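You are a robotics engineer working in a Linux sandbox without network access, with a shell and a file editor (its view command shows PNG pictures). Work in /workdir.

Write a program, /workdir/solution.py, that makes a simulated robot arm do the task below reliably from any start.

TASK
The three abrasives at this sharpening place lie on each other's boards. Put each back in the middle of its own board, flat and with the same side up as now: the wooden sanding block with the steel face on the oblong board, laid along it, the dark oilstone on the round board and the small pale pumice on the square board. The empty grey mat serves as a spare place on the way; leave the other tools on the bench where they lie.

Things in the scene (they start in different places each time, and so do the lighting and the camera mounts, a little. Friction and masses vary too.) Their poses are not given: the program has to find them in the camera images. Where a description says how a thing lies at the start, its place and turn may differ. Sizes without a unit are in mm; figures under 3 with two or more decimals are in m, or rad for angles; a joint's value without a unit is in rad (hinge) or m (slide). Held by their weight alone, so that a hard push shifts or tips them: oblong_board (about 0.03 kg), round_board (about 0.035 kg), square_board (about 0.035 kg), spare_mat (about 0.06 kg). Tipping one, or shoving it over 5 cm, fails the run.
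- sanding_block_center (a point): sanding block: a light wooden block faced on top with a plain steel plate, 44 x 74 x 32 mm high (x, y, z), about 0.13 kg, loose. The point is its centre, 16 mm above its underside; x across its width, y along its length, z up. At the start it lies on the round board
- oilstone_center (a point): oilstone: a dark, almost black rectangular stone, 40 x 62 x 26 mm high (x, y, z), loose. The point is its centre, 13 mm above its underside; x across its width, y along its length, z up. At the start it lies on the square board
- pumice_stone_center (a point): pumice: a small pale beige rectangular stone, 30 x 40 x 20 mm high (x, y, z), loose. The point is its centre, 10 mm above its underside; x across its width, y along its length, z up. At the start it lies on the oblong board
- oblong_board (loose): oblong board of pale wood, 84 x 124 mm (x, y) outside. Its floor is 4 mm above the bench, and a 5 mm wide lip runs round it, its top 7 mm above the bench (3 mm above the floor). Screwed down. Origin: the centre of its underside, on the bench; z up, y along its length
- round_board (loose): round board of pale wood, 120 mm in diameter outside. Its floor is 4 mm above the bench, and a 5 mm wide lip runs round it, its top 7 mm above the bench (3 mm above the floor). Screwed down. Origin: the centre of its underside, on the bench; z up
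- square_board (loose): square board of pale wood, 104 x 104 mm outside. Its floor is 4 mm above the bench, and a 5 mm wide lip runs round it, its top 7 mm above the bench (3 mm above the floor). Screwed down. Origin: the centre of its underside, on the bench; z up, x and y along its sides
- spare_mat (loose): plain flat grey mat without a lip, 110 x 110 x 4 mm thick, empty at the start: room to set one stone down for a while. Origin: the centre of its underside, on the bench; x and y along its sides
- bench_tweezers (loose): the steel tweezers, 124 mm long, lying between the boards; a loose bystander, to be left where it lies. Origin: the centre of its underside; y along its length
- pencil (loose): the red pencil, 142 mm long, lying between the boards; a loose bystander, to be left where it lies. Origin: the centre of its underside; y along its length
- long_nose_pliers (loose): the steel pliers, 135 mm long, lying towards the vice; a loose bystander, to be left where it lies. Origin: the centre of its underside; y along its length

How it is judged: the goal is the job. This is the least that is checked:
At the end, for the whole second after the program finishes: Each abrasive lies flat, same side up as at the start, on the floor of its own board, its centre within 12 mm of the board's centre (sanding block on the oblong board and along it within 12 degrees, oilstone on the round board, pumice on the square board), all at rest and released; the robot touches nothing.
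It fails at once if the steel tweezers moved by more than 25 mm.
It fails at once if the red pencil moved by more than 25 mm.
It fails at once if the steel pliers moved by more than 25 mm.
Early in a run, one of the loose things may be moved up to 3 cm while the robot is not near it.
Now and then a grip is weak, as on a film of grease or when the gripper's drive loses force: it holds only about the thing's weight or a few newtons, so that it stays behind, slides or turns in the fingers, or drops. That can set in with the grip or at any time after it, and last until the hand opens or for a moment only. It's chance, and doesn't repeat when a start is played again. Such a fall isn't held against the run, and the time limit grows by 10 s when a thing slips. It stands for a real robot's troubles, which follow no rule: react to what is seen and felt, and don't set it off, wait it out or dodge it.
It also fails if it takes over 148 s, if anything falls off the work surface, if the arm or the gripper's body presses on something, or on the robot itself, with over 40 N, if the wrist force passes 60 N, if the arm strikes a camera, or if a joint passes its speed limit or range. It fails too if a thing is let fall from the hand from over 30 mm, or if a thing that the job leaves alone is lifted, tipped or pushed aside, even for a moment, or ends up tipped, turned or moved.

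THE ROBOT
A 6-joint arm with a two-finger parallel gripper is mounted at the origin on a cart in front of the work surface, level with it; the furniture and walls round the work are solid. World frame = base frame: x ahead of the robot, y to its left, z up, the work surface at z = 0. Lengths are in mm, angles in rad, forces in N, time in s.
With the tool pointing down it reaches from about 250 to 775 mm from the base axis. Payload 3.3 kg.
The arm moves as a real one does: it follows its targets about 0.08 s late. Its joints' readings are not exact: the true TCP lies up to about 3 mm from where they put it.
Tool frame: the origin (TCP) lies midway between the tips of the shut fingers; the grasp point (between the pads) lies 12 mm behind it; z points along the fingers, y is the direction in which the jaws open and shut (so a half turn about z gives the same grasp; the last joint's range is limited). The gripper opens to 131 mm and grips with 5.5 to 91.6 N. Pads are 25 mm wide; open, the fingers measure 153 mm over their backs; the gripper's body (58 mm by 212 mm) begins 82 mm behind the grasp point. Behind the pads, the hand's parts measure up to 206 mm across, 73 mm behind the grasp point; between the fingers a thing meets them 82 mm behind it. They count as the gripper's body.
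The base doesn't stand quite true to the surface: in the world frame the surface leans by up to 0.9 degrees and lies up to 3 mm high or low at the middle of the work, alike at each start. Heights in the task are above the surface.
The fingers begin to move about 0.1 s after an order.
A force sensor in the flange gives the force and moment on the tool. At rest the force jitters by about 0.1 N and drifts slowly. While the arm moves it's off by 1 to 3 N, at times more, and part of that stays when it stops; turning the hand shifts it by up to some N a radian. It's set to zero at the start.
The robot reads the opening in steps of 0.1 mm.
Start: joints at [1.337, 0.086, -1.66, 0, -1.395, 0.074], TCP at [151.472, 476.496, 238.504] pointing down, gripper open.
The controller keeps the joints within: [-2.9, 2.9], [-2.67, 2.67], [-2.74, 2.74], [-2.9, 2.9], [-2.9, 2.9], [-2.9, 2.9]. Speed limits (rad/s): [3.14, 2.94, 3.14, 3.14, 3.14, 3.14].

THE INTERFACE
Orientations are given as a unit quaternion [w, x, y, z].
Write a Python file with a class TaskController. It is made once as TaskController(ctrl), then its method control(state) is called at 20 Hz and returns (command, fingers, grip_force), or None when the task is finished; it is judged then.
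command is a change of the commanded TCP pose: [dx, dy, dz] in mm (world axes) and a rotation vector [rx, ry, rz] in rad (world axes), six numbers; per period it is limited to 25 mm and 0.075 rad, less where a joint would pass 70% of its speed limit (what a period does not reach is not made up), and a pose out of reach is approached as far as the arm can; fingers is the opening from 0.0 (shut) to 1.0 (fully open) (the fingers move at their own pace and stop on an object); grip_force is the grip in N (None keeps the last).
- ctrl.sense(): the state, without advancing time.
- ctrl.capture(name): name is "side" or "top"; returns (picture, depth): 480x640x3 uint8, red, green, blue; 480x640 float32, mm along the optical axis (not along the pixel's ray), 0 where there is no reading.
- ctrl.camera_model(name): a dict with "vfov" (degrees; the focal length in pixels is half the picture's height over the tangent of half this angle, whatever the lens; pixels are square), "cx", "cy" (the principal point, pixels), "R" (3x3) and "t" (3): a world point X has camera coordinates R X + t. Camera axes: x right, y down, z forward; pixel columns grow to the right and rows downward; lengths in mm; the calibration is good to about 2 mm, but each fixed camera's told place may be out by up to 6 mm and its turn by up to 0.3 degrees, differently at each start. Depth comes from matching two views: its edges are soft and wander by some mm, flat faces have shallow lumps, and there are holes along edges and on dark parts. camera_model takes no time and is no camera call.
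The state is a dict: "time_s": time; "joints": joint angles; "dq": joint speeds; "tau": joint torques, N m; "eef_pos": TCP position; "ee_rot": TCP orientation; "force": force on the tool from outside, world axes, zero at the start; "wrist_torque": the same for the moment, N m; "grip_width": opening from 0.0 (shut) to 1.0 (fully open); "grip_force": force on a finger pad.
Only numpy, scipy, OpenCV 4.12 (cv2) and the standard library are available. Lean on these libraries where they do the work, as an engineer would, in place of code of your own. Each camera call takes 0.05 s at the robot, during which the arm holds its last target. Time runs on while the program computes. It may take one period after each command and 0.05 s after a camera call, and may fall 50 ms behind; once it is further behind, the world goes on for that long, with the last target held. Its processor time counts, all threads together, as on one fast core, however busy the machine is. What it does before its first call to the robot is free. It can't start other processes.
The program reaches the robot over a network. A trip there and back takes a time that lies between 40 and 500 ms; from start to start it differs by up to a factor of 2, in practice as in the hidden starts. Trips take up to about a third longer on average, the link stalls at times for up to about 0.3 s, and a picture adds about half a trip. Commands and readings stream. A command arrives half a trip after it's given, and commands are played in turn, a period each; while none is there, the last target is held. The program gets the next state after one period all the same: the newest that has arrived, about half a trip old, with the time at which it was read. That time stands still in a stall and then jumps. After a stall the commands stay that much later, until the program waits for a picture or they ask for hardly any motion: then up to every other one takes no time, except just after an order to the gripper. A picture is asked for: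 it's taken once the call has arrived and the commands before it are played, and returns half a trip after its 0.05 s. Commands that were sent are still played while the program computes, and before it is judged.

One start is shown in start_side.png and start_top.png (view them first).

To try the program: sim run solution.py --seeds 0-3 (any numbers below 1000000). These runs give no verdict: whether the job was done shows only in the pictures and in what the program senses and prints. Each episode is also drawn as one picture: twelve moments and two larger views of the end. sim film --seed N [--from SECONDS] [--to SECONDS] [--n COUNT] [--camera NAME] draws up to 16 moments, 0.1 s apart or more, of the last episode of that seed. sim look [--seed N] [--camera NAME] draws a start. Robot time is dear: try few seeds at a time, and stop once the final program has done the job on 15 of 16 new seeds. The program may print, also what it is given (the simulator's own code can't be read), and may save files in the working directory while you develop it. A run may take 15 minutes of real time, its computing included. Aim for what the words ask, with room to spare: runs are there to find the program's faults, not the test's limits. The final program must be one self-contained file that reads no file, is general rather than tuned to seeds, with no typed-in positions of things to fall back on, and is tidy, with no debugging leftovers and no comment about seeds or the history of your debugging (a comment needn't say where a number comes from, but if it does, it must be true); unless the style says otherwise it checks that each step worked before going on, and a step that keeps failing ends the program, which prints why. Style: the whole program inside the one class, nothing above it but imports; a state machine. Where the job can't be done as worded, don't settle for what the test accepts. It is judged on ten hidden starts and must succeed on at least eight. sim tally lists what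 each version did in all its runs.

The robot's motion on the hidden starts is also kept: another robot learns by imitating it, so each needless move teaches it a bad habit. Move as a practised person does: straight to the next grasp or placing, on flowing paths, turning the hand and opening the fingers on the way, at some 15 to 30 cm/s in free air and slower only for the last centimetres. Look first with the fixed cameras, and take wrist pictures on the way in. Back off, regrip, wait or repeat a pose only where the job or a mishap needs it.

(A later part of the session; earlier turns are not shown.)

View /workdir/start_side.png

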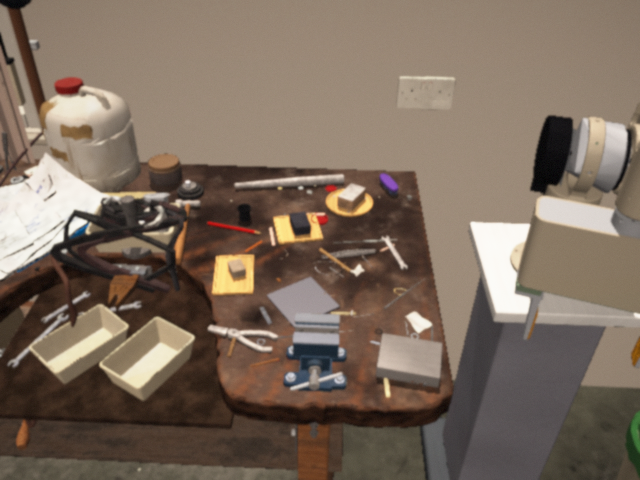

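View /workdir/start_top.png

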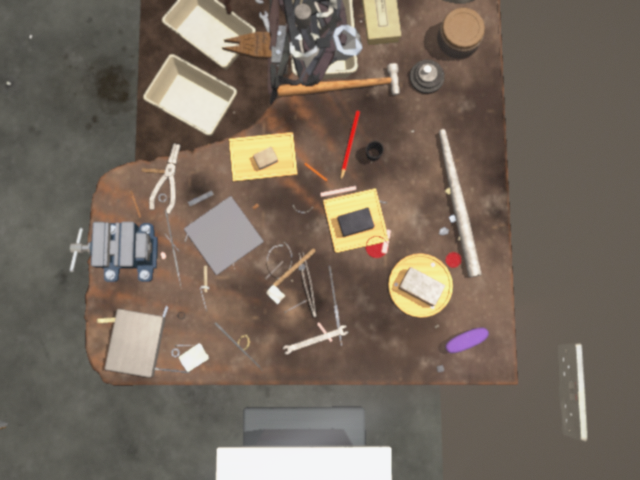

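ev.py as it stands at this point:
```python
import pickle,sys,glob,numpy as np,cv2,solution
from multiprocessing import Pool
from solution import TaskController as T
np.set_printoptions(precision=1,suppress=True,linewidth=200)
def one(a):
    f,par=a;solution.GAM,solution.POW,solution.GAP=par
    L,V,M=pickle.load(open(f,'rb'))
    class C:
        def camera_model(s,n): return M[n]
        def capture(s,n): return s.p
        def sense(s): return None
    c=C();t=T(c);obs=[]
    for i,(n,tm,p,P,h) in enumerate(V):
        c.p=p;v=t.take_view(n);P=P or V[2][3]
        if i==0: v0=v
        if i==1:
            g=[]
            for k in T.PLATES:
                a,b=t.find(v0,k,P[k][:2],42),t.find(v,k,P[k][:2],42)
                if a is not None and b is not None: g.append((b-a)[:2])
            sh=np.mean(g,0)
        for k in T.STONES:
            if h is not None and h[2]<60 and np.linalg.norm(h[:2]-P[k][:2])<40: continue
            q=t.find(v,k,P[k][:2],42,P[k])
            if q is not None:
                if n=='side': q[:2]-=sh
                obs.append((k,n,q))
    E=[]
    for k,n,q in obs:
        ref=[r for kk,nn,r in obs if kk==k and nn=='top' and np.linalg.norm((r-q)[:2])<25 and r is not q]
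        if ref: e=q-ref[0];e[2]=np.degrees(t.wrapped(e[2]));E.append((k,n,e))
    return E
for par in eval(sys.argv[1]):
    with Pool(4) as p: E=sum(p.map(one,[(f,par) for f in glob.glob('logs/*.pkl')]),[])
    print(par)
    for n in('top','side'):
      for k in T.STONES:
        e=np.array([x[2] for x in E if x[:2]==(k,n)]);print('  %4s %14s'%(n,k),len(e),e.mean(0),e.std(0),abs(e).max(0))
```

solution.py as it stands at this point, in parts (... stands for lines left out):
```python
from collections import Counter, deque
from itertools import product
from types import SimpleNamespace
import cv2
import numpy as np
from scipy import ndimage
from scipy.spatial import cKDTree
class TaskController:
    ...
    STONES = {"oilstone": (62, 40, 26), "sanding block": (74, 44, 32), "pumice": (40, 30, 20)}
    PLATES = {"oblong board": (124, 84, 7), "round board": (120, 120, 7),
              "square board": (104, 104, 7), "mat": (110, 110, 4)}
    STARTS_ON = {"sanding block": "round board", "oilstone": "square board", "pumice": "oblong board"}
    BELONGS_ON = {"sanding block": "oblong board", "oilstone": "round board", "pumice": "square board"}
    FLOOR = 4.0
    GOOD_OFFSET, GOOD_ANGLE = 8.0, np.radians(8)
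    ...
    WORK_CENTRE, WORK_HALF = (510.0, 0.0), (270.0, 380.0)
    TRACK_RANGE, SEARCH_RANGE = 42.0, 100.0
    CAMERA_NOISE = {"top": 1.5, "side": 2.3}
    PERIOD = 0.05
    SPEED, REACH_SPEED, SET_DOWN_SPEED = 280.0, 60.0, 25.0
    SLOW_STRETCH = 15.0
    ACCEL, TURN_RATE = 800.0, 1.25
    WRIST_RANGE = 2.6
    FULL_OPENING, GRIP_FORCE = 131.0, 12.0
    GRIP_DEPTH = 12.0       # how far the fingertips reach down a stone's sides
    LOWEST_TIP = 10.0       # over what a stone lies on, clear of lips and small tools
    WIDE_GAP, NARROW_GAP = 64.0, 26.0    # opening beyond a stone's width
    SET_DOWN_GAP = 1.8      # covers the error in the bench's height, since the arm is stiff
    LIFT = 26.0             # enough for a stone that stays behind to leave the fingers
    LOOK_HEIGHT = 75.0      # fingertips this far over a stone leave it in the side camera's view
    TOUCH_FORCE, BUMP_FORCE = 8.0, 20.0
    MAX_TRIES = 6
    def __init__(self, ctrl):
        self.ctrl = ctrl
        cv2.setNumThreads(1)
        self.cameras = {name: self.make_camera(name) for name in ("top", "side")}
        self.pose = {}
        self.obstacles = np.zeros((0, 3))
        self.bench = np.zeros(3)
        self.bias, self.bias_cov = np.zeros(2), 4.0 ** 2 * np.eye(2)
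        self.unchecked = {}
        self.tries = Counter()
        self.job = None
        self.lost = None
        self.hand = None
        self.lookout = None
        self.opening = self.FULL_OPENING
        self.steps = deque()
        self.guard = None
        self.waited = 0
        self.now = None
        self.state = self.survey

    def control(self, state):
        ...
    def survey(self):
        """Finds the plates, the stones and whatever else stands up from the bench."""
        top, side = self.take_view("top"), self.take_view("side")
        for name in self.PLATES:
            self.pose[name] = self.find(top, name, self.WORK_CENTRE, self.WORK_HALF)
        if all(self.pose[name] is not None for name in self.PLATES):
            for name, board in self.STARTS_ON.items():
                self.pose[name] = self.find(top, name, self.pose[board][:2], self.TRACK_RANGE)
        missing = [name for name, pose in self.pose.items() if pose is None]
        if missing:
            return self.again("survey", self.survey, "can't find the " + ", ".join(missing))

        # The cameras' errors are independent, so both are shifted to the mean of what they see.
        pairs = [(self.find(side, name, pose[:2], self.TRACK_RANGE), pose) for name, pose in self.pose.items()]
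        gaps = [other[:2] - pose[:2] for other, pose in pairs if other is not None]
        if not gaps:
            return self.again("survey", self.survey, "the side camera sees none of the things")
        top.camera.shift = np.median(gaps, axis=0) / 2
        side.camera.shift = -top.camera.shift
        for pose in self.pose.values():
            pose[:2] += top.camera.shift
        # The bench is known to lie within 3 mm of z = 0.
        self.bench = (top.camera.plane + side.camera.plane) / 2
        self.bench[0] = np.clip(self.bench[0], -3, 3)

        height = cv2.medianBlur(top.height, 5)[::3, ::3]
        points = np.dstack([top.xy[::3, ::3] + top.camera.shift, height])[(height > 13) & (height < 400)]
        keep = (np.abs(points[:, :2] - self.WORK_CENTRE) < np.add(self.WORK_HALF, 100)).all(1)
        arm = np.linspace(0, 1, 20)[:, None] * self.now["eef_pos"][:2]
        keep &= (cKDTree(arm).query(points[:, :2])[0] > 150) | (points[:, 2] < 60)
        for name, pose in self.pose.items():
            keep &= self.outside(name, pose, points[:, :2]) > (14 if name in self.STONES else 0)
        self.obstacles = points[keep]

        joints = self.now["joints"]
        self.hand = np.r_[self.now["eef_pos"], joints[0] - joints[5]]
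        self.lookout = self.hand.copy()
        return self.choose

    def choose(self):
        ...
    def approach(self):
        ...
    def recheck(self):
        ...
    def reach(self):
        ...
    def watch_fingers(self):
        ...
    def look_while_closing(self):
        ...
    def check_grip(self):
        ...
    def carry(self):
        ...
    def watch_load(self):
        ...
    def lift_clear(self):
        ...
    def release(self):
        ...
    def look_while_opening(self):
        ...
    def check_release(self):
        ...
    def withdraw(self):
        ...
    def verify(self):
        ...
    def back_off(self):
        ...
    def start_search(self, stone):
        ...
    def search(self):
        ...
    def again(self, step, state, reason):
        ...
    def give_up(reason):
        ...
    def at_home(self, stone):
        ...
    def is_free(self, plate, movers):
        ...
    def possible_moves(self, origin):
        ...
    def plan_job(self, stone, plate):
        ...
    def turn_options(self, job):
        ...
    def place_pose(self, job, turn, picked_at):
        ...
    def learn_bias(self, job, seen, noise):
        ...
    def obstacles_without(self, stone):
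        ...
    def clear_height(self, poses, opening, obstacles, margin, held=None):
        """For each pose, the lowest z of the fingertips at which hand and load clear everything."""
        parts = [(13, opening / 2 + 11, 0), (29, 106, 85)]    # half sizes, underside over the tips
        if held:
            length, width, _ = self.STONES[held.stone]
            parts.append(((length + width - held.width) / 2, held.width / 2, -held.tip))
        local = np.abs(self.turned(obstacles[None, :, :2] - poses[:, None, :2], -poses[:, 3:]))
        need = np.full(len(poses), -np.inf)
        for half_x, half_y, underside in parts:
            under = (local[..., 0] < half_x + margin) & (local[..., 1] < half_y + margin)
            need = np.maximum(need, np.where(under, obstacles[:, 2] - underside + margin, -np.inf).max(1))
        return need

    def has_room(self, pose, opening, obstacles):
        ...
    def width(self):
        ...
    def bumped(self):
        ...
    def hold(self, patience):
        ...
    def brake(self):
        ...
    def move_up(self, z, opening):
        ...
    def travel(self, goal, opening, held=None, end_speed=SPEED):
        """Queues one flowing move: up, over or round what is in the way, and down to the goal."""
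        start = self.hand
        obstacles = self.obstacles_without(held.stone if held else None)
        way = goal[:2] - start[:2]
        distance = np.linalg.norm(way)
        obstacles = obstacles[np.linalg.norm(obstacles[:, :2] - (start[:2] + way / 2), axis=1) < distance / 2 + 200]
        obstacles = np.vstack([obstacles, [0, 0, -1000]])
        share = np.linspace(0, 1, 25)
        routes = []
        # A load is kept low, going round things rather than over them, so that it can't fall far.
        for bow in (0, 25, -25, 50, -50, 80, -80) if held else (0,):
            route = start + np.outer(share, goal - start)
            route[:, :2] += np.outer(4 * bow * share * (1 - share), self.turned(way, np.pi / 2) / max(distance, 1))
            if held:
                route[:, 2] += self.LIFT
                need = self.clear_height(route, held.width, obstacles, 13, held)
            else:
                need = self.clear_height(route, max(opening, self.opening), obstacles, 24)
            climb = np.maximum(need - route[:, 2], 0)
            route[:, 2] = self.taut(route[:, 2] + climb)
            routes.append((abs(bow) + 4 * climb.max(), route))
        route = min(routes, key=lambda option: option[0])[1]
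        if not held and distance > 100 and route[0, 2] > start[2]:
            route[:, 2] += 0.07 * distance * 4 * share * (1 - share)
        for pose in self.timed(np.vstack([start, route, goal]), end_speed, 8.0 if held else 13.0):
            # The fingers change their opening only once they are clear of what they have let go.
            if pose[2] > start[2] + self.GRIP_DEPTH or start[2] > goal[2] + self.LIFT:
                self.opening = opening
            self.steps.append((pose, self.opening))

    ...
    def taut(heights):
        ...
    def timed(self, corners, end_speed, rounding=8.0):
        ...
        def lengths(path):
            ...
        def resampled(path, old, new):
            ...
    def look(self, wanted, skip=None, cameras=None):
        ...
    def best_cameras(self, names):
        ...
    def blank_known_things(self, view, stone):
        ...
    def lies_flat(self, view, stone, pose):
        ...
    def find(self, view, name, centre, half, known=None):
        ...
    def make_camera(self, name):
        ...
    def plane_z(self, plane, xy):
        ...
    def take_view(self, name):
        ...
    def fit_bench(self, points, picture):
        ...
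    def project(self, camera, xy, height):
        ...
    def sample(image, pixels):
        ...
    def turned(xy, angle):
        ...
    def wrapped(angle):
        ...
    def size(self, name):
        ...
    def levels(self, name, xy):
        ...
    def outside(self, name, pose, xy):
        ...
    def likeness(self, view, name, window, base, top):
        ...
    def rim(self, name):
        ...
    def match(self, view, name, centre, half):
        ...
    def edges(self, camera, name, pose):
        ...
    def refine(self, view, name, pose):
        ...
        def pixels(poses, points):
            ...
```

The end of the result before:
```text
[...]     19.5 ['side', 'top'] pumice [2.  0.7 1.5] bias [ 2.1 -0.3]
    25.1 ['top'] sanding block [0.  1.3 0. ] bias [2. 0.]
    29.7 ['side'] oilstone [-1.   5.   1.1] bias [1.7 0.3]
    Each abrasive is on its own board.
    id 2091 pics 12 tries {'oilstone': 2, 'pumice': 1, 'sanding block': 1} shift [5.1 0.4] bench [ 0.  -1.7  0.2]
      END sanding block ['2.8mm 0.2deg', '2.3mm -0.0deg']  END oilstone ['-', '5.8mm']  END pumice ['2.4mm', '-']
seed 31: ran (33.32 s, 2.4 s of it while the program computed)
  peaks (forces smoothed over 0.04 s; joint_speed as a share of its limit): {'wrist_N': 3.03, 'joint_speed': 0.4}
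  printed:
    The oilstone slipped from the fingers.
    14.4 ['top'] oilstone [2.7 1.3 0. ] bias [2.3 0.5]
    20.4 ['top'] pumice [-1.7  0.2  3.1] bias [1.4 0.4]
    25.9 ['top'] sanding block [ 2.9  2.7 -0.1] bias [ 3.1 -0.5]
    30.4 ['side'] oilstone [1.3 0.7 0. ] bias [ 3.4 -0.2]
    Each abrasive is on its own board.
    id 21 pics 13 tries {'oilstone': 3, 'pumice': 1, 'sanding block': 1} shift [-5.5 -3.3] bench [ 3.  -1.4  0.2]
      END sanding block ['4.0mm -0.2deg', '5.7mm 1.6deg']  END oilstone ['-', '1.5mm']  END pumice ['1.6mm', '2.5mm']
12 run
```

```bash
cd /workdir; python3 - <<'E'
s=open('solution.py').read()
def R(a,b,n=1):
    global s
    assert s.count(a)==n,(s.count(a),a)
    s=s.replace(a,b)
R("        # The bench is known to lie within 3 mm of z = 0.\n","        # The bench lies within 3 mm of z = 0. Taking it for too low is the worse mistake.\n")
R("np.clip(self.bench[0], -3, 3)","np.clip(self.bench[0], -1, 3)")
R("""        for pose in self.timed(np.vstack([start, route, goal])""","""        fingers = self.opening
        for pose in self.timed(np.vstack([start, route, goal])""")
R("""                self.opening = opening
            self.steps.append((pose, self.opening))""","""                fingers = opening
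            self.steps.append((pose, fingers))""")
R("        obstacles = np.vstack([obstacles, [0, 0, -1000]])\n","")
R("""            need = np.maximum(need, np.where(under, obstacles[:, 2] - underside + margin, -np.inf).max(1))""",
"""            heights = np.where(under, obstacles[:, 2] - underside + margin, -np.inf)
            need = np.maximum(need, heights.max(1, initial=-np.inf))""")
R("""        self.pose = {}
        self.obstacles = np.zeros((0, 3))
        self.bench = np.zeros(3)
        self.bias, self.bias_cov = np.zeros(2), 4.0 ** 2 * np.eye(2)
        self.unchecked = {}
        self.tries = Counter()
        self.job = None
        self.lost = None
        self.hand = None
        self.lookout = None
        self.opening = self.FULL_OPENING
        self.steps = deque()
        self.guard = None
        self.waited = 0
        self.now = None
""","""        self.pose = {}                      # of each stone and plate
        self.obstacles = np.zeros((0, 3))   # points on whatever else stands up from the bench
        self.bench = np.zeros(3)            # its height in the middle and two slopes
        self.bias = np.zeros(2)             # where the cameras put a place, less where the arm does
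        self.bias_cov = 4.0 ** 2 * np.eye(2)
        self.unchecked = {}                 # stones set down but not yet seen there, with their jobs
        self.tries = Counter()
        self.job = None                     # the move of one stone that is under way
        self.lost = None                    # a stone to search for, and the window to search
        self.hand = None                    # the commanded (x, y, z, yaw)
        self.lookout = None                 # the start pose, where the arm hides nothing
        self.opening = self.FULL_OPENING
        self.steps = deque()                # the queued (pose, opening), one a period
        self.guard = None                   # watches the queued motion; names a state to break off to
        self.waited = 0
        self.now = None                     # the newest readings
""")
open('solution.py','w').write(s)
E
cat > ktail.py <<'E'

B2=TaskController
class TaskController(B2):
    def survey(s):
        r=B2.survey(s);g=np.random.default_rng(s.id)
        for st,b in s.STARTS_ON.items():
            a=g.uniform(0,6.28);d=np.r_[30*np.cos(a),30*np.sin(a),g.uniform(-.3,.3)]
            s.pose[st]=s.pose[st]+d;s.pose[b]=s.pose[b]+d
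        return r
E
cat solution.py devtail.py ktail.py > inj.py; sim run inj.py --seeds 32-35 | grep -v drawn; sed -n 1,330p solution.py; awk 'length>120' solution.py
```

```text
seed 32: ran (28.67 s, 2.52 s of it while the program computed)
  peaks (forces smoothed over 0.04 s; joint_speed as a share of its limit): {'wrist_N': 12.6, 'joint_speed': 0.42}
  printed:
    4.8 ['side'] oilstone MOVED [-27.7  -5.2   3.4] bias [0. 0.]
    6.1 ['top'] oblong board MOVED [-25.9  15.2  -2.1] pumice MOVED [-25.8  15.2  -1.8] bias [0. 0.]
    9.3 ['top'] round board MOVED [22.1 20.3  9.3] square board MOVED [-29.1  -3.9   2.5] sanding block MOVED [22.2 20.2 10.1] bias [0. 0.]
    12.2 ['side', 'top'] oilstone [0.8 7.8 2.2] bias [2.9 4.3]
    17.0 ['top'] pumice [-0.1  0.3 -2.9] bias [2.9 4.4]
    22.3 ['top'] sanding block [-0.7  1.3  0. ] bias [3.  5.7]
    26.3 ['side'] oilstone [-1.3 -3.9  2.1] bias [2.9 5.7]
    Each abrasive is on its own board.
    id 10129 pics 12 tries {'oilstone': 2, 'pumice': 1, 'sanding block': 1} shift [ 0.8 -6.5] bench [ 1.7 -1.5  0.7]
      END sanding block ['1.8mm 0.9deg', '4.4mm 1.0deg']  END oilstone ['-', '1.9mm']  END pumice ['-', '2.8mm']
seed 33: ran (30.19 s, 2.65 s of it while the program computed)
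  peaks (forces smoothed over 0.04 s; joint_speed as a share of its limit): {'wrist_N': 5.98, 'joint_speed': 0.27}
  printed:
    4.3 ['side'] oilstone MOVED [-29.6   8.9  11.4] bias [0. 0.]
    5.9 ['top'] oblong board MOVED [28.9 -8.2 14.2] round board MOVED [-4.3 29.7 13.3] sanding block MOVED [-3.9 29.6 13.3] pumice MOVED [28.9 -8.2 14.2] bias [0. 0.]
    9.2 ['top'] square board MOVED [-28.9   7.7  10.5] bias [0. 0.]
    12.4 ['side', 'top'] oilstone [-0.3  0.6  0.8] bias [-0.5  0.2]
    17.9 ['top'] pumice [-0.1 -0.2 -2.4] bias [-0.5  0.2]
    23.7 ['side'] sanding block [0.  0.2 0. ] bias [-0.5  0.2]
    27.5 ['side'] oilstone [ 0.7 -0.3  0. ] bias [-0.3  0.2]
    Each abrasive is on its own board.
    id 26138 pics 12 tries {'oilstone': 2, 'pumice': 1, 'sanding block': 1} shift [-1.6 -1.8] bench [ 1.4 -1.7  0.2]
      END sanding block ['0.5mm 0.9deg', '1.1mm 0.9deg']  END oilstone ['-', '1.9mm']  END pumice ['1.1mm', '0.7mm']
seed 34: ran (30.11 s, 2.54 s of it while the program computed)
  peaks (forces smoothed over 0.04 s; joint_speed as a share of its limit): {'wrist_N': 10.01, 'joint_speed': 0.4}
  printed:
    4.2 ['side'] oilstone MOVED [-26.3 -11.4   5.1] bias [0. 0.]
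    5.8 ['top'] oblong board MOVED [-5.5 30.1 -8. ] round board MOVED [-29.5   5.2   4.4] sanding block MOVED [-29.5   5.7   4.4] pumice MOVED [-5.5 29.6 -9.4] bias [0. 0.]
    8.8 ['top'] square board MOVED [-28.  -10.7   6.2] bias [0. 0.]
    11.8 ['side'] oilstone [-4.4  2.1 -0.6] bias [-2.6  1.4]
    17.4 ['top'] pumice [-0.7  0.7  1.4] bias [-3.  2.]
    23.3 ['top'] sanding block [-0.7 -0.7  0.8] bias [-3.5  1.2]
    27.3 ['side'] oilstone [-0.7 -0.7  1. ] bias [-3.6  1.3]
    Each abrasive is on its own board.
    id 13897 pics 11 tries {'oilstone': 2, 'pumice': 1, 'sanding block': 1} shift [-1.   4.4] bench [ 3.  -1.3 -0.1]
      END sanding block ['0.7mm 1.4deg', '2.8mm 1.4deg']  END oilstone ['-', '0.5mm']  END pumice ['0.7mm', '2.9mm']
seed 35: ran (33.17 s, 2.98 s of it while the program computed)
  peaks (forces smoothed over 0.04 s; joint_speed as a share of its limit): {'wrist_N': 12.73, 'joint_speed': 0.32}
  printed:
    3.7 ['side'] oilstone MOVED [ 17.3 -23.1  -6.2] bias [0. 0.]
    5.0 ['top'] oblong board MOVED [ -3.1  29.8 -10.9] round board MOVED [  1.9 -29.9  12. ] sanding block MOVED [  1.9 -29.9  11.8] pumice MOVED [ -3.   29.8 -10.4] bias [0. 0.]
    10.5 ['top'] square board MOVED [ 17.2 -24.6  -6.7] oilstone [ 0.3 -0.1  1.2] bias [0.3 0. ]
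    17.0 ['top'] pumice [-1.5 -1.8  0.8] bias [-0.5  0.5]
    The sanding block slipped from the fingers.
    26.1 ['top'] sanding block [ 2.7 -0.7  0.9] bias [0.5 1.4]
    30.6 ['side'] oilstone [1.3 0.  0. ] bias [0.7 1.7]
    Each abrasive is on its own board.
    id 1564 pics 14 tries {'oilstone': 2, 'pumice': 1, 'sanding block': 2} shift [-0.8  1.2] bench [ 3.  -1.7  0.3]
      END sanding block ['-', '3.0mm 0.3deg']  END oilstone ['-', '2.2mm']  END pumice ['2.4mm', '0.8mm']
4 run
from collections import Counter, deque
from itertools import product
from types import SimpleNamespace

import cv2
import numpy as np
from scipy import ndimage
from scipy.spatial import cKDTree


class TaskController:
    """Puts three abrasives back on their own boards, using the mat as a spare place.

    A state machine: each state looks or checks, queues a stretch of motion and names the
    next state. Poses of things are (x, y, direction of the long side) as the cameras see
    them; heights are above the bench. Lengths in mm, angles in rad.
    """

    # Length, width and height.
    STONES = {"oilstone": (62, 40, 26), "sanding block": (74, 44, 32), "pumice": (40, 30, 20)}
    PLATES = {"oblong board": (124, 84, 7), "round board": (120, 120, 7),
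              "square board": (104, 104, 7), "mat": (110, 110, 4)}
    STARTS_ON = {"sanding block": "round board", "oilstone": "square board", "pumice": "oblong board"}
    BELONGS_ON = {"sanding block": "oblong board", "oilstone": "round board", "pumice": "square board"}
    FLOOR = 4.0
    GOOD_OFFSET, GOOD_ANGLE = 8.0, np.radians(8)

    # The part of the world that is within reach, and how far round a thing it is looked for.
    WORK_CENTRE, WORK_HALF = (510.0, 0.0), (270.0, 380.0)
    TRACK_RANGE, SEARCH_RANGE = 42.0, 100.0
    CAMERA_NOISE = {"top": 1.5, "side": 2.3}

    PERIOD = 0.05
    SPEED, REACH_SPEED, SET_DOWN_SPEED = 280.0, 60.0, 25.0
    SLOW_STRETCH = 15.0
    ACCEL, TURN_RATE = 800.0, 1.25
    WRIST_RANGE = 2.6
    FULL_OPENING, GRIP_FORCE = 131.0, 12.0
    GRIP_DEPTH = 12.0       # how far the fingertips reach down a stone's sides
    LOWEST_TIP = 10.0       # over what a stone lies on, clear of lips and small tools
    WIDE_GAP, NARROW_GAP = 64.0, 26.0    # opening beyond a stone's width
    SET_DOWN_GAP = 1.8      # covers the error in the bench's height, since the arm is stiff
    LIFT = 26.0             # enough for a stone that stays behind to leave the fingers
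    LOOK_HEIGHT = 75.0      # fingertips this far over a stone leave it in the side camera's view
    TOUCH_FORCE, BUMP_FORCE = 8.0, 20.0
    MAX_TRIES = 6

    def __init__(self, ctrl):
        self.ctrl = ctrl
        cv2.setNumThreads(1)
        self.cameras = {name: self.make_camera(name) for name in ("top", "side")}
        self.pose = {}                      # of each stone and plate
        self.obstacles = np.zeros((0, 3))   # points on whatever else stands up from the bench
        self.bench = np.zeros(3)            # its height in the middle and two slopes
        self.bias = np.zeros(2)             # where the cameras put a place, less where the arm does
        self.bias_cov = 4.0 ** 2 * np.eye(2)
        self.unchecked = {}                 # stones set down but not yet seen there, with their jobs
        self.tries = Counter()
        self.job = None                     # the move of one stone that is under way
        self.lost = None                    # a stone to search for, and the window to search
        self.hand = None                    # the commanded (x, y, z, yaw)
        self.lookout = None                 # the start pose, where the arm hides nothing
        self.opening = self.FULL_OPENING
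        self.steps = deque()                # the queued (pose, opening), one a period
        self.guard = None                   # watches the queued motion; names a state to break off to
        self.waited = 0
        self.now = None                     # the newest readings
        self.state = self.survey

    def control(self, state):
        self.now = state
        if self.steps and self.guard:
            mishap = self.guard()
            if mishap:
                self.brake()
                self.guard = None
                self.state = mishap
        while not self.steps:
            if self.state is None:
                return None
            self.guard = None
            self.state = self.state()
        goal, self.opening = self.steps.popleft()
        change, self.hand = goal - self.hand, goal
        return np.r_[change[:3], 0.0, 0.0, change[3]], self.opening / self.FULL_OPENING, self.GRIP_FORCE

    # ---------------------------------------------------------------- states

    def survey(self):
        """Finds the plates, the stones and whatever else stands up from the bench."""
        top, side = self.take_view("top"), self.take_view("side")
        for name in self.PLATES:
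            self.pose[name] = self.find(top, name, self.WORK_CENTRE, self.WORK_HALF)
        if all(self.pose[name] is not None for name in self.PLATES):
            for name, board in self.STARTS_ON.items():
                self.pose[name] = self.find(top, name, self.pose[board][:2], self.TRACK_RANGE)
        missing = [name for name, pose in self.pose.items() if pose is None]
        if missing:
            return self.again("survey", self.survey, "can't find the " + ", ".join(missing))

        # The cameras' errors are independent, so both are shifted to the mean of what they see.
        pairs = [(self.find(side, name, pose[:2], self.TRACK_RANGE), pose) for name, pose in self.pose.items()]
        gaps = [other[:2] - pose[:2] for other, pose in pairs if other is not None]
        if not gaps:
            return self.again("survey", self.survey, "the side camera sees none of the things")
        top.camera.shift = np.median(gaps, axis=0) / 2
        side.camera.shift = -top.camera.shift
        for pose in self.pose.values():
            pose[:2] += top.camera.shift
        # The bench lies within 3 mm of z = 0. Taking it for too low is the worse mistake.
        self.bench = (top.camera.plane + side.camera.plane) / 2
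        self.bench[0] = np.clip(self.bench[0], -1, 3)

        height = cv2.medianBlur(top.height, 5)[::3, ::3]
        points = np.dstack([top.xy[::3, ::3] + top.camera.shift, height])[(height > 13) & (height < 400)]
        keep = (np.abs(points[:, :2] - self.WORK_CENTRE) < np.add(self.WORK_HALF, 100)).all(1)
        arm = np.linspace(0, 1, 20)[:, None] * self.now["eef_pos"][:2]
        keep &= (cKDTree(arm).query(points[:, :2])[0] > 150) | (points[:, 2] < 60)
        for name, pose in self.pose.items():
            keep &= self.outside(name, pose, points[:, :2]) > (14 if name in self.STONES else 0)
        self.obstacles = points[keep]

        joints = self.now["joints"]
        self.hand = np.r_[self.now["eef_pos"], joints[0] - joints[5]]
        self.lookout = self.hand.copy()
        return self.choose

    def choose(self):
        """Picks the next stone, where it goes and how it is held."""
        moves = self.possible_moves(self.hand[:2])
        if not moves:
            return self.withdraw
        plans = (self.plan_job(stone, plate) for stone, plate in moves)
        job = next((plan for plan in plans if plan), None)
        if job is None:
            return self.give_up(f"no room for the hand to move the {moves[0][0]}")
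        first, self.job = self.job is None, job
        return self.again(job.stone, self.approach if first else self.reach,
                          f"the {job.stone} won't stay in the hand or on its board")

    def approach(self):
        """The long way in from the start, to where the first stone is looked at once more."""
        self.travel(self.job.grasp + [0, 0, self.GRIP_DEPTH + self.LOOK_HEIGHT, 0], self.job.opening)
        return self.recheck

    def recheck(self):
        self.look([self.job.stone], cameras=["side"])
        job = self.plan_job(self.job.stone, self.job.plate)
        if job is None:
            return self.choose
        self.job = job
        return self.reach

    def reach(self):
        self.travel(self.job.grasp, self.job.opening, end_speed=self.REACH_SPEED)
        self.steps.append((self.job.grasp, 0.0))
        self.guard = self.watch_fingers
        return self.look_while_closing

    def watch_fingers(self):
        if not self.bumped():
            return None
        print(f"The hand touched something on its way to the {self.job.stone}.")
        return self.back_off

    def look_while_closing(self):
        """Checks the stones set down so far and the place that this one goes to."""
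        self.look([self.job.plate, *self.unchecked], skip=self.job.stone)
        self.waited = 0
        return self.check_grip

    def check_grip(self):
        spare = self.width() - self.job.width
        if self.bumped() or spare < -4:
            print(f"The fingers missed the {self.job.stone}.")
            return self.back_off
        if spare < 4 and self.now["grip_force"] > 0.4 * self.GRIP_FORCE:
            if np.linalg.norm(self.now["eef_pos"] - self.hand[:3]) > 4:
                self.hand = np.r_[self.now["eef_pos"], self.hand[3]]
            self.job.picked_at = self.now["eef_pos"][:2].copy()
            return self.carry
        if self.hold(1.0):
            return self.check_grip
        print(f"No firm grip on the {self.job.stone}.")
        return self.back_off

    def carry(self):
        job = self.job
        job.place = self.place_pose(job, job.turn, job.picked_at)
        self.travel(job.place, 0.0, held=job, end_speed=self.SET_DOWN_SPEED)
        self.guard = self.watch_load
        return self.release

    def watch_load(self):
        if self.width() < self.job.width - 5:
            print(f"The {self.job.stone} slipped from the fingers.")
            return self.back_off
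        arrived = np.linalg.norm(self.now["eef_pos"][:2] - self.job.place[:2]) < 5
        if arrived and self.now["force"][2] > self.TOUCH_FORCE and self.hand[2] < self.job.place[2] + self.SLOW_STRETCH:
            return self.release
        return self.lift_clear if self.bumped() else None

    def lift_clear(self):
        self.move_up(self.hand[2] + self.LIFT, 0.0)
        return self.again("carry", self.carry, "the hand keeps running into something")

    def release(self):
        self.steps.append((self.hand, self.job.width + self.NARROW_GAP))
        return self.look_while_opening

    def look_while_opening(self):
        """Takes a fresh look at the stone that is next."""
        job = self.job
        self.pose[job.stone] = np.r_[self.pose[job.plate][:2], job.pose[2] + job.turn]
        self.unchecked[job.stone] = job
        moves = self.possible_moves(self.hand[:2])
        if moves:
            self.look([moves[0][0]], skip=job.stone)
        self.waited = 0
        return self.check_release

    def check_release(self):
        if self.width() > self.job.width + 4:
            return self.choose
        return self.check_release if self.hold(3.0) else self.give_up("the fingers don't open")

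    def withdraw(self):
        self.move_up(self.job.place[2] + self.GRIP_DEPTH + self.LOOK_HEIGHT, self.opening)
        return self.verify

    def verify(self):
        """Ends the job once every stone has been seen in place."""
        self.look(list(self.unchecked))
        if self.unchecked:
            return self.start_search(next(iter(self.unchecked)))
        if self.possible_moves(self.hand[:2]):
            return self.choose
        print("Each abrasive is on its own board.")
        return None

    def back_off(self):
        """Lifts the open hand clear after a missed grasp, a bump or a slip."""
        self.move_up(self.job.grasp[2] + self.GRIP_DEPTH + self.LOOK_HEIGHT, self.job.opening)
        return self.start_search(self.job.stone)

    def start_search(self, stone):
        """Sets the window to search: from where the stone last lay to where the hand is."""
        self.unchecked.pop(stone, None)
        ends = np.array([self.pose[stone][:2], self.hand[:2]])
        self.lost = (stone, ends.mean(0), np.ptp(ends, axis=0) / 2 + self.SEARCH_RANGE)
        return self.search

    def search(self):
        """Looks for a lost stone, and moves the arm out of the way if it may be hiding it."""
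        stone, centre, half = self.lost
        for camera in self.best_cameras([stone]):
            view = self.take_view(camera)
            self.blank_known_things(view, stone)
            pose = self.find(view, stone, centre, half)
            if pose is not None and self.lies_flat(view, stone, pose):
                self.pose[stone] = pose
                return self.choose if self.possible_moves(self.hand[:2]) else self.verify
        way = self.lookout[:3] - self.hand[:3]
        distance = np.linalg.norm(way)
        if distance < 1:
            return self.give_up(f"the {stone} can't be found lying flat; it may have fallen on its side")
        self.travel(self.hand + np.r_[way * min(1, 200 / distance), 0], self.opening)
        return self.search

    def again(self, step, state, reason):
        self.tries[step] += 1
        return state if self.tries[step] <= self.MAX_TRIES else self.give_up(reason)

    @staticmethod
    def give_up(reason):
        print("Stopped: " + reason + ".")

    # ---------------------------------------------------------------- planning

    def at_home(self, stone):
        offset = self.pose[stone] - self.pose[self.BELONGS_ON[stone]]
        aligned = stone != "sanding block" or abs(self.wrapped(offset[2])) < self.GOOD_ANGLE
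        return aligned and np.linalg.norm(offset[:2]) < self.GOOD_OFFSET

    def is_free(self, plate, movers):
        return all(self.outside(plate, self.pose[plate], self.pose[other][:2]) > 10
                   for other in self.STONES if other not in movers)

    def possible_moves(self, origin):
        """Stones that can go home, nearest first; failing that, those that can go to the mat."""
        astray = [stone for stone in self.STONES if not self.at_home(stone)]
        ready = [stone for stone in astray if self.is_free(self.BELONGS_ON[stone], [stone])]
        ready.sort(key=lambda stone: np.linalg.norm(self.pose[stone][:2] - origin))
        # The dark oilstone comes first for the mat: it shows best there.
        return [(stone, self.BELONGS_ON[stone]) for stone in ready] or [(stone, "mat") for stone in astray]

    def plan_job(self, stone, plate):
        """The grasp and the turn on the way that need least turning and leave the hand room."""
        length, width, height = self.STONES[stone]
        pose = self.pose[stone].copy()
        xy = pose[:2] - self.bias
        base, _ = self.levels(stone, pose[:2])
        tip = max(height - self.GRIP_DEPTH, self.LOWEST_TIP)
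        obstacles = self.obstacles_without(stone)
        plans = []
        for quarter, gap in product(range(-4, 5), (self.WIDE_GAP, self.NARROW_GAP)):
            yaw = self.hand[3] + self.wrapped(pose[2] - self.hand[3]) + quarter * np.pi / 2
            across = length if quarter % 2 else width
            job = SimpleNamespace(stone=stone, plate=plate, pose=pose, tip=tip, width=across,
                                  opening=min(across + gap, self.FULL_OPENING),
                                  grasp=np.r_[xy, self.plane_z(self.bench, xy) + base + tip, yaw])
            for turn, penalty in self.turn_options(job):
                cost = abs(yaw - self.hand[3]) + penalty + 3.0 * (quarter % 2) + 1.0 * (gap == self.NARROW_GAP)
                plans.append((cost, job, turn))
        for _, job, turn in sorted(plans, key=lambda plan: plan[0]):
            if (self.has_room(job.grasp, job.opening, obstacles)
                    and self.has_room(self.place_pose(job, turn, xy), job.width + self.NARROW_GAP, obstacles)):
                job.turn = turn
                return job
        return None

    def turn_options(self, job):
        """Turns of the hand between grasp and placing, each with its cost."""
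        if job.plate == "oblong board":
            least = self.wrapped(self.pose[job.plate][2] - job.pose[2])
            return [(turn, abs(turn)) for turn in least + np.pi * np.arange(-1, 2)]
        best = 0.0
        if job.plate == "mat":
            # The turn for the next stone is made now, so that this one, seen on the mat,
            # shows the cameras' error across the jaws as they will then lie.
        margin = int(np.hypot(length, width) / 2 * camera.focal / np.linalg.norm(camera.origin - np.r_[centre, 0])) + band + 5
            jump = self.sample(view.colour, at + gap * normal[shown]) - self.sample(view.colour, at - gap * normal[shown])
```

```bash
cd /workdir; python3 - <<'E'
s=open('solution.py').read()
def R(a,b,n=1):
    global s
    assert s.count(a)==n,(s.count(a),a)
    s=s.replace(a,b)
R("        margin = int(np.hypot(length, width) / 2 * camera.focal / np.linalg.norm(camera.origin - np.r_[centre, 0])) + band + 5\n",
"        scale = camera.focal / np.linalg.norm(camera.origin - np.r_[centre, 0])\n        margin = int(np.hypot(length, width) / 2 * scale) + band + 5\n")
R("            jump = self.sample(view.colour, at + gap * normal[shown]) - self.sample(view.colour, at - gap * normal[shown])\n",
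"            aside = gap * normal[shown]\n            jump = self.sample(view.colour, at + aside) - self.sample(view.colour, at - aside)\n")
open('solution.py','w').write(s)
E
cat > mg.py <<'E'
import pickle,glob,numpy as np
from solution import TaskController as T
np.set_printoptions(precision=2,suppress=True,linewidth=200)
O=[]
for f in glob.glob('logs/*.pkl'):
    L,V,M=pickle.load(open(f,'rb'))
    class C:
        def camera_model(s,n): return M[n]
        def capture(s,n): return V[0][2]
        def sense(s): return None
    t=T(C());v=t.take_view('top');o=[]
    for n in T.PLATES:
        t.pose[n]=t.find(v,n,T.WORK_CENTRE,T.WORK_HALF);o.append(t.match(v,n,t.pose[n][:2],15)[0])
    for n,b in T.STARTS_ON.items():
        sc,p=t.match(v,n,t.pose[b][:2],42);o+=[sc,abs(p[:2]-t.pose[b][:2]).max()]
    def col(n):
        p=t.pose[n];xy=p[:2]+t.turned(t.rim(n)*.75,p[2]);return np.median(t.sample(v.picture,t.project(v.camera,xy,4)[None])[0],0)
    c=col('mat');d=col('oblong board');o+=[c[2]/c[0],c[2],d[1]-d[2]]
    sec=[]
    for n in T.PLATES:
        h=v.height.copy();v.height[t.outside(n,t.pose[n],v.xy)<0]=-30;sec.append(t.match(v,n,T.WORK_CENTRE,T.WORK_HALF)[0]);v.height=h
    O.append(o+list(np.array(o[:4])-sec))
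O=np.array(O);print(len(O));print(O.min(0));print(O.mean(0));print(O.max(0))
E
python3 mg.py; sed -n '/def turn_options/,$p' solution.py | grep -n "self.top_height\|GAM"
```

```text
36
[  0.76   0.66   0.72   0.74   0.78   0.17   0.74   1.09   0.64   0.63   0.91 166.5   62.5    0.25   0.13   0.16   0.35]
[  0.83   0.75   0.77   0.87   0.81   4.85   0.79   5.97   0.74   8.5    1.   194.61  73.47   0.34   0.21   0.24   0.49]
[  0.88   0.79   0.82   0.95   0.84   8.2    0.83  13.65   0.8   28.71   1.11 223.5   87.     0.41   0.28   0.29   0.6 ]
```

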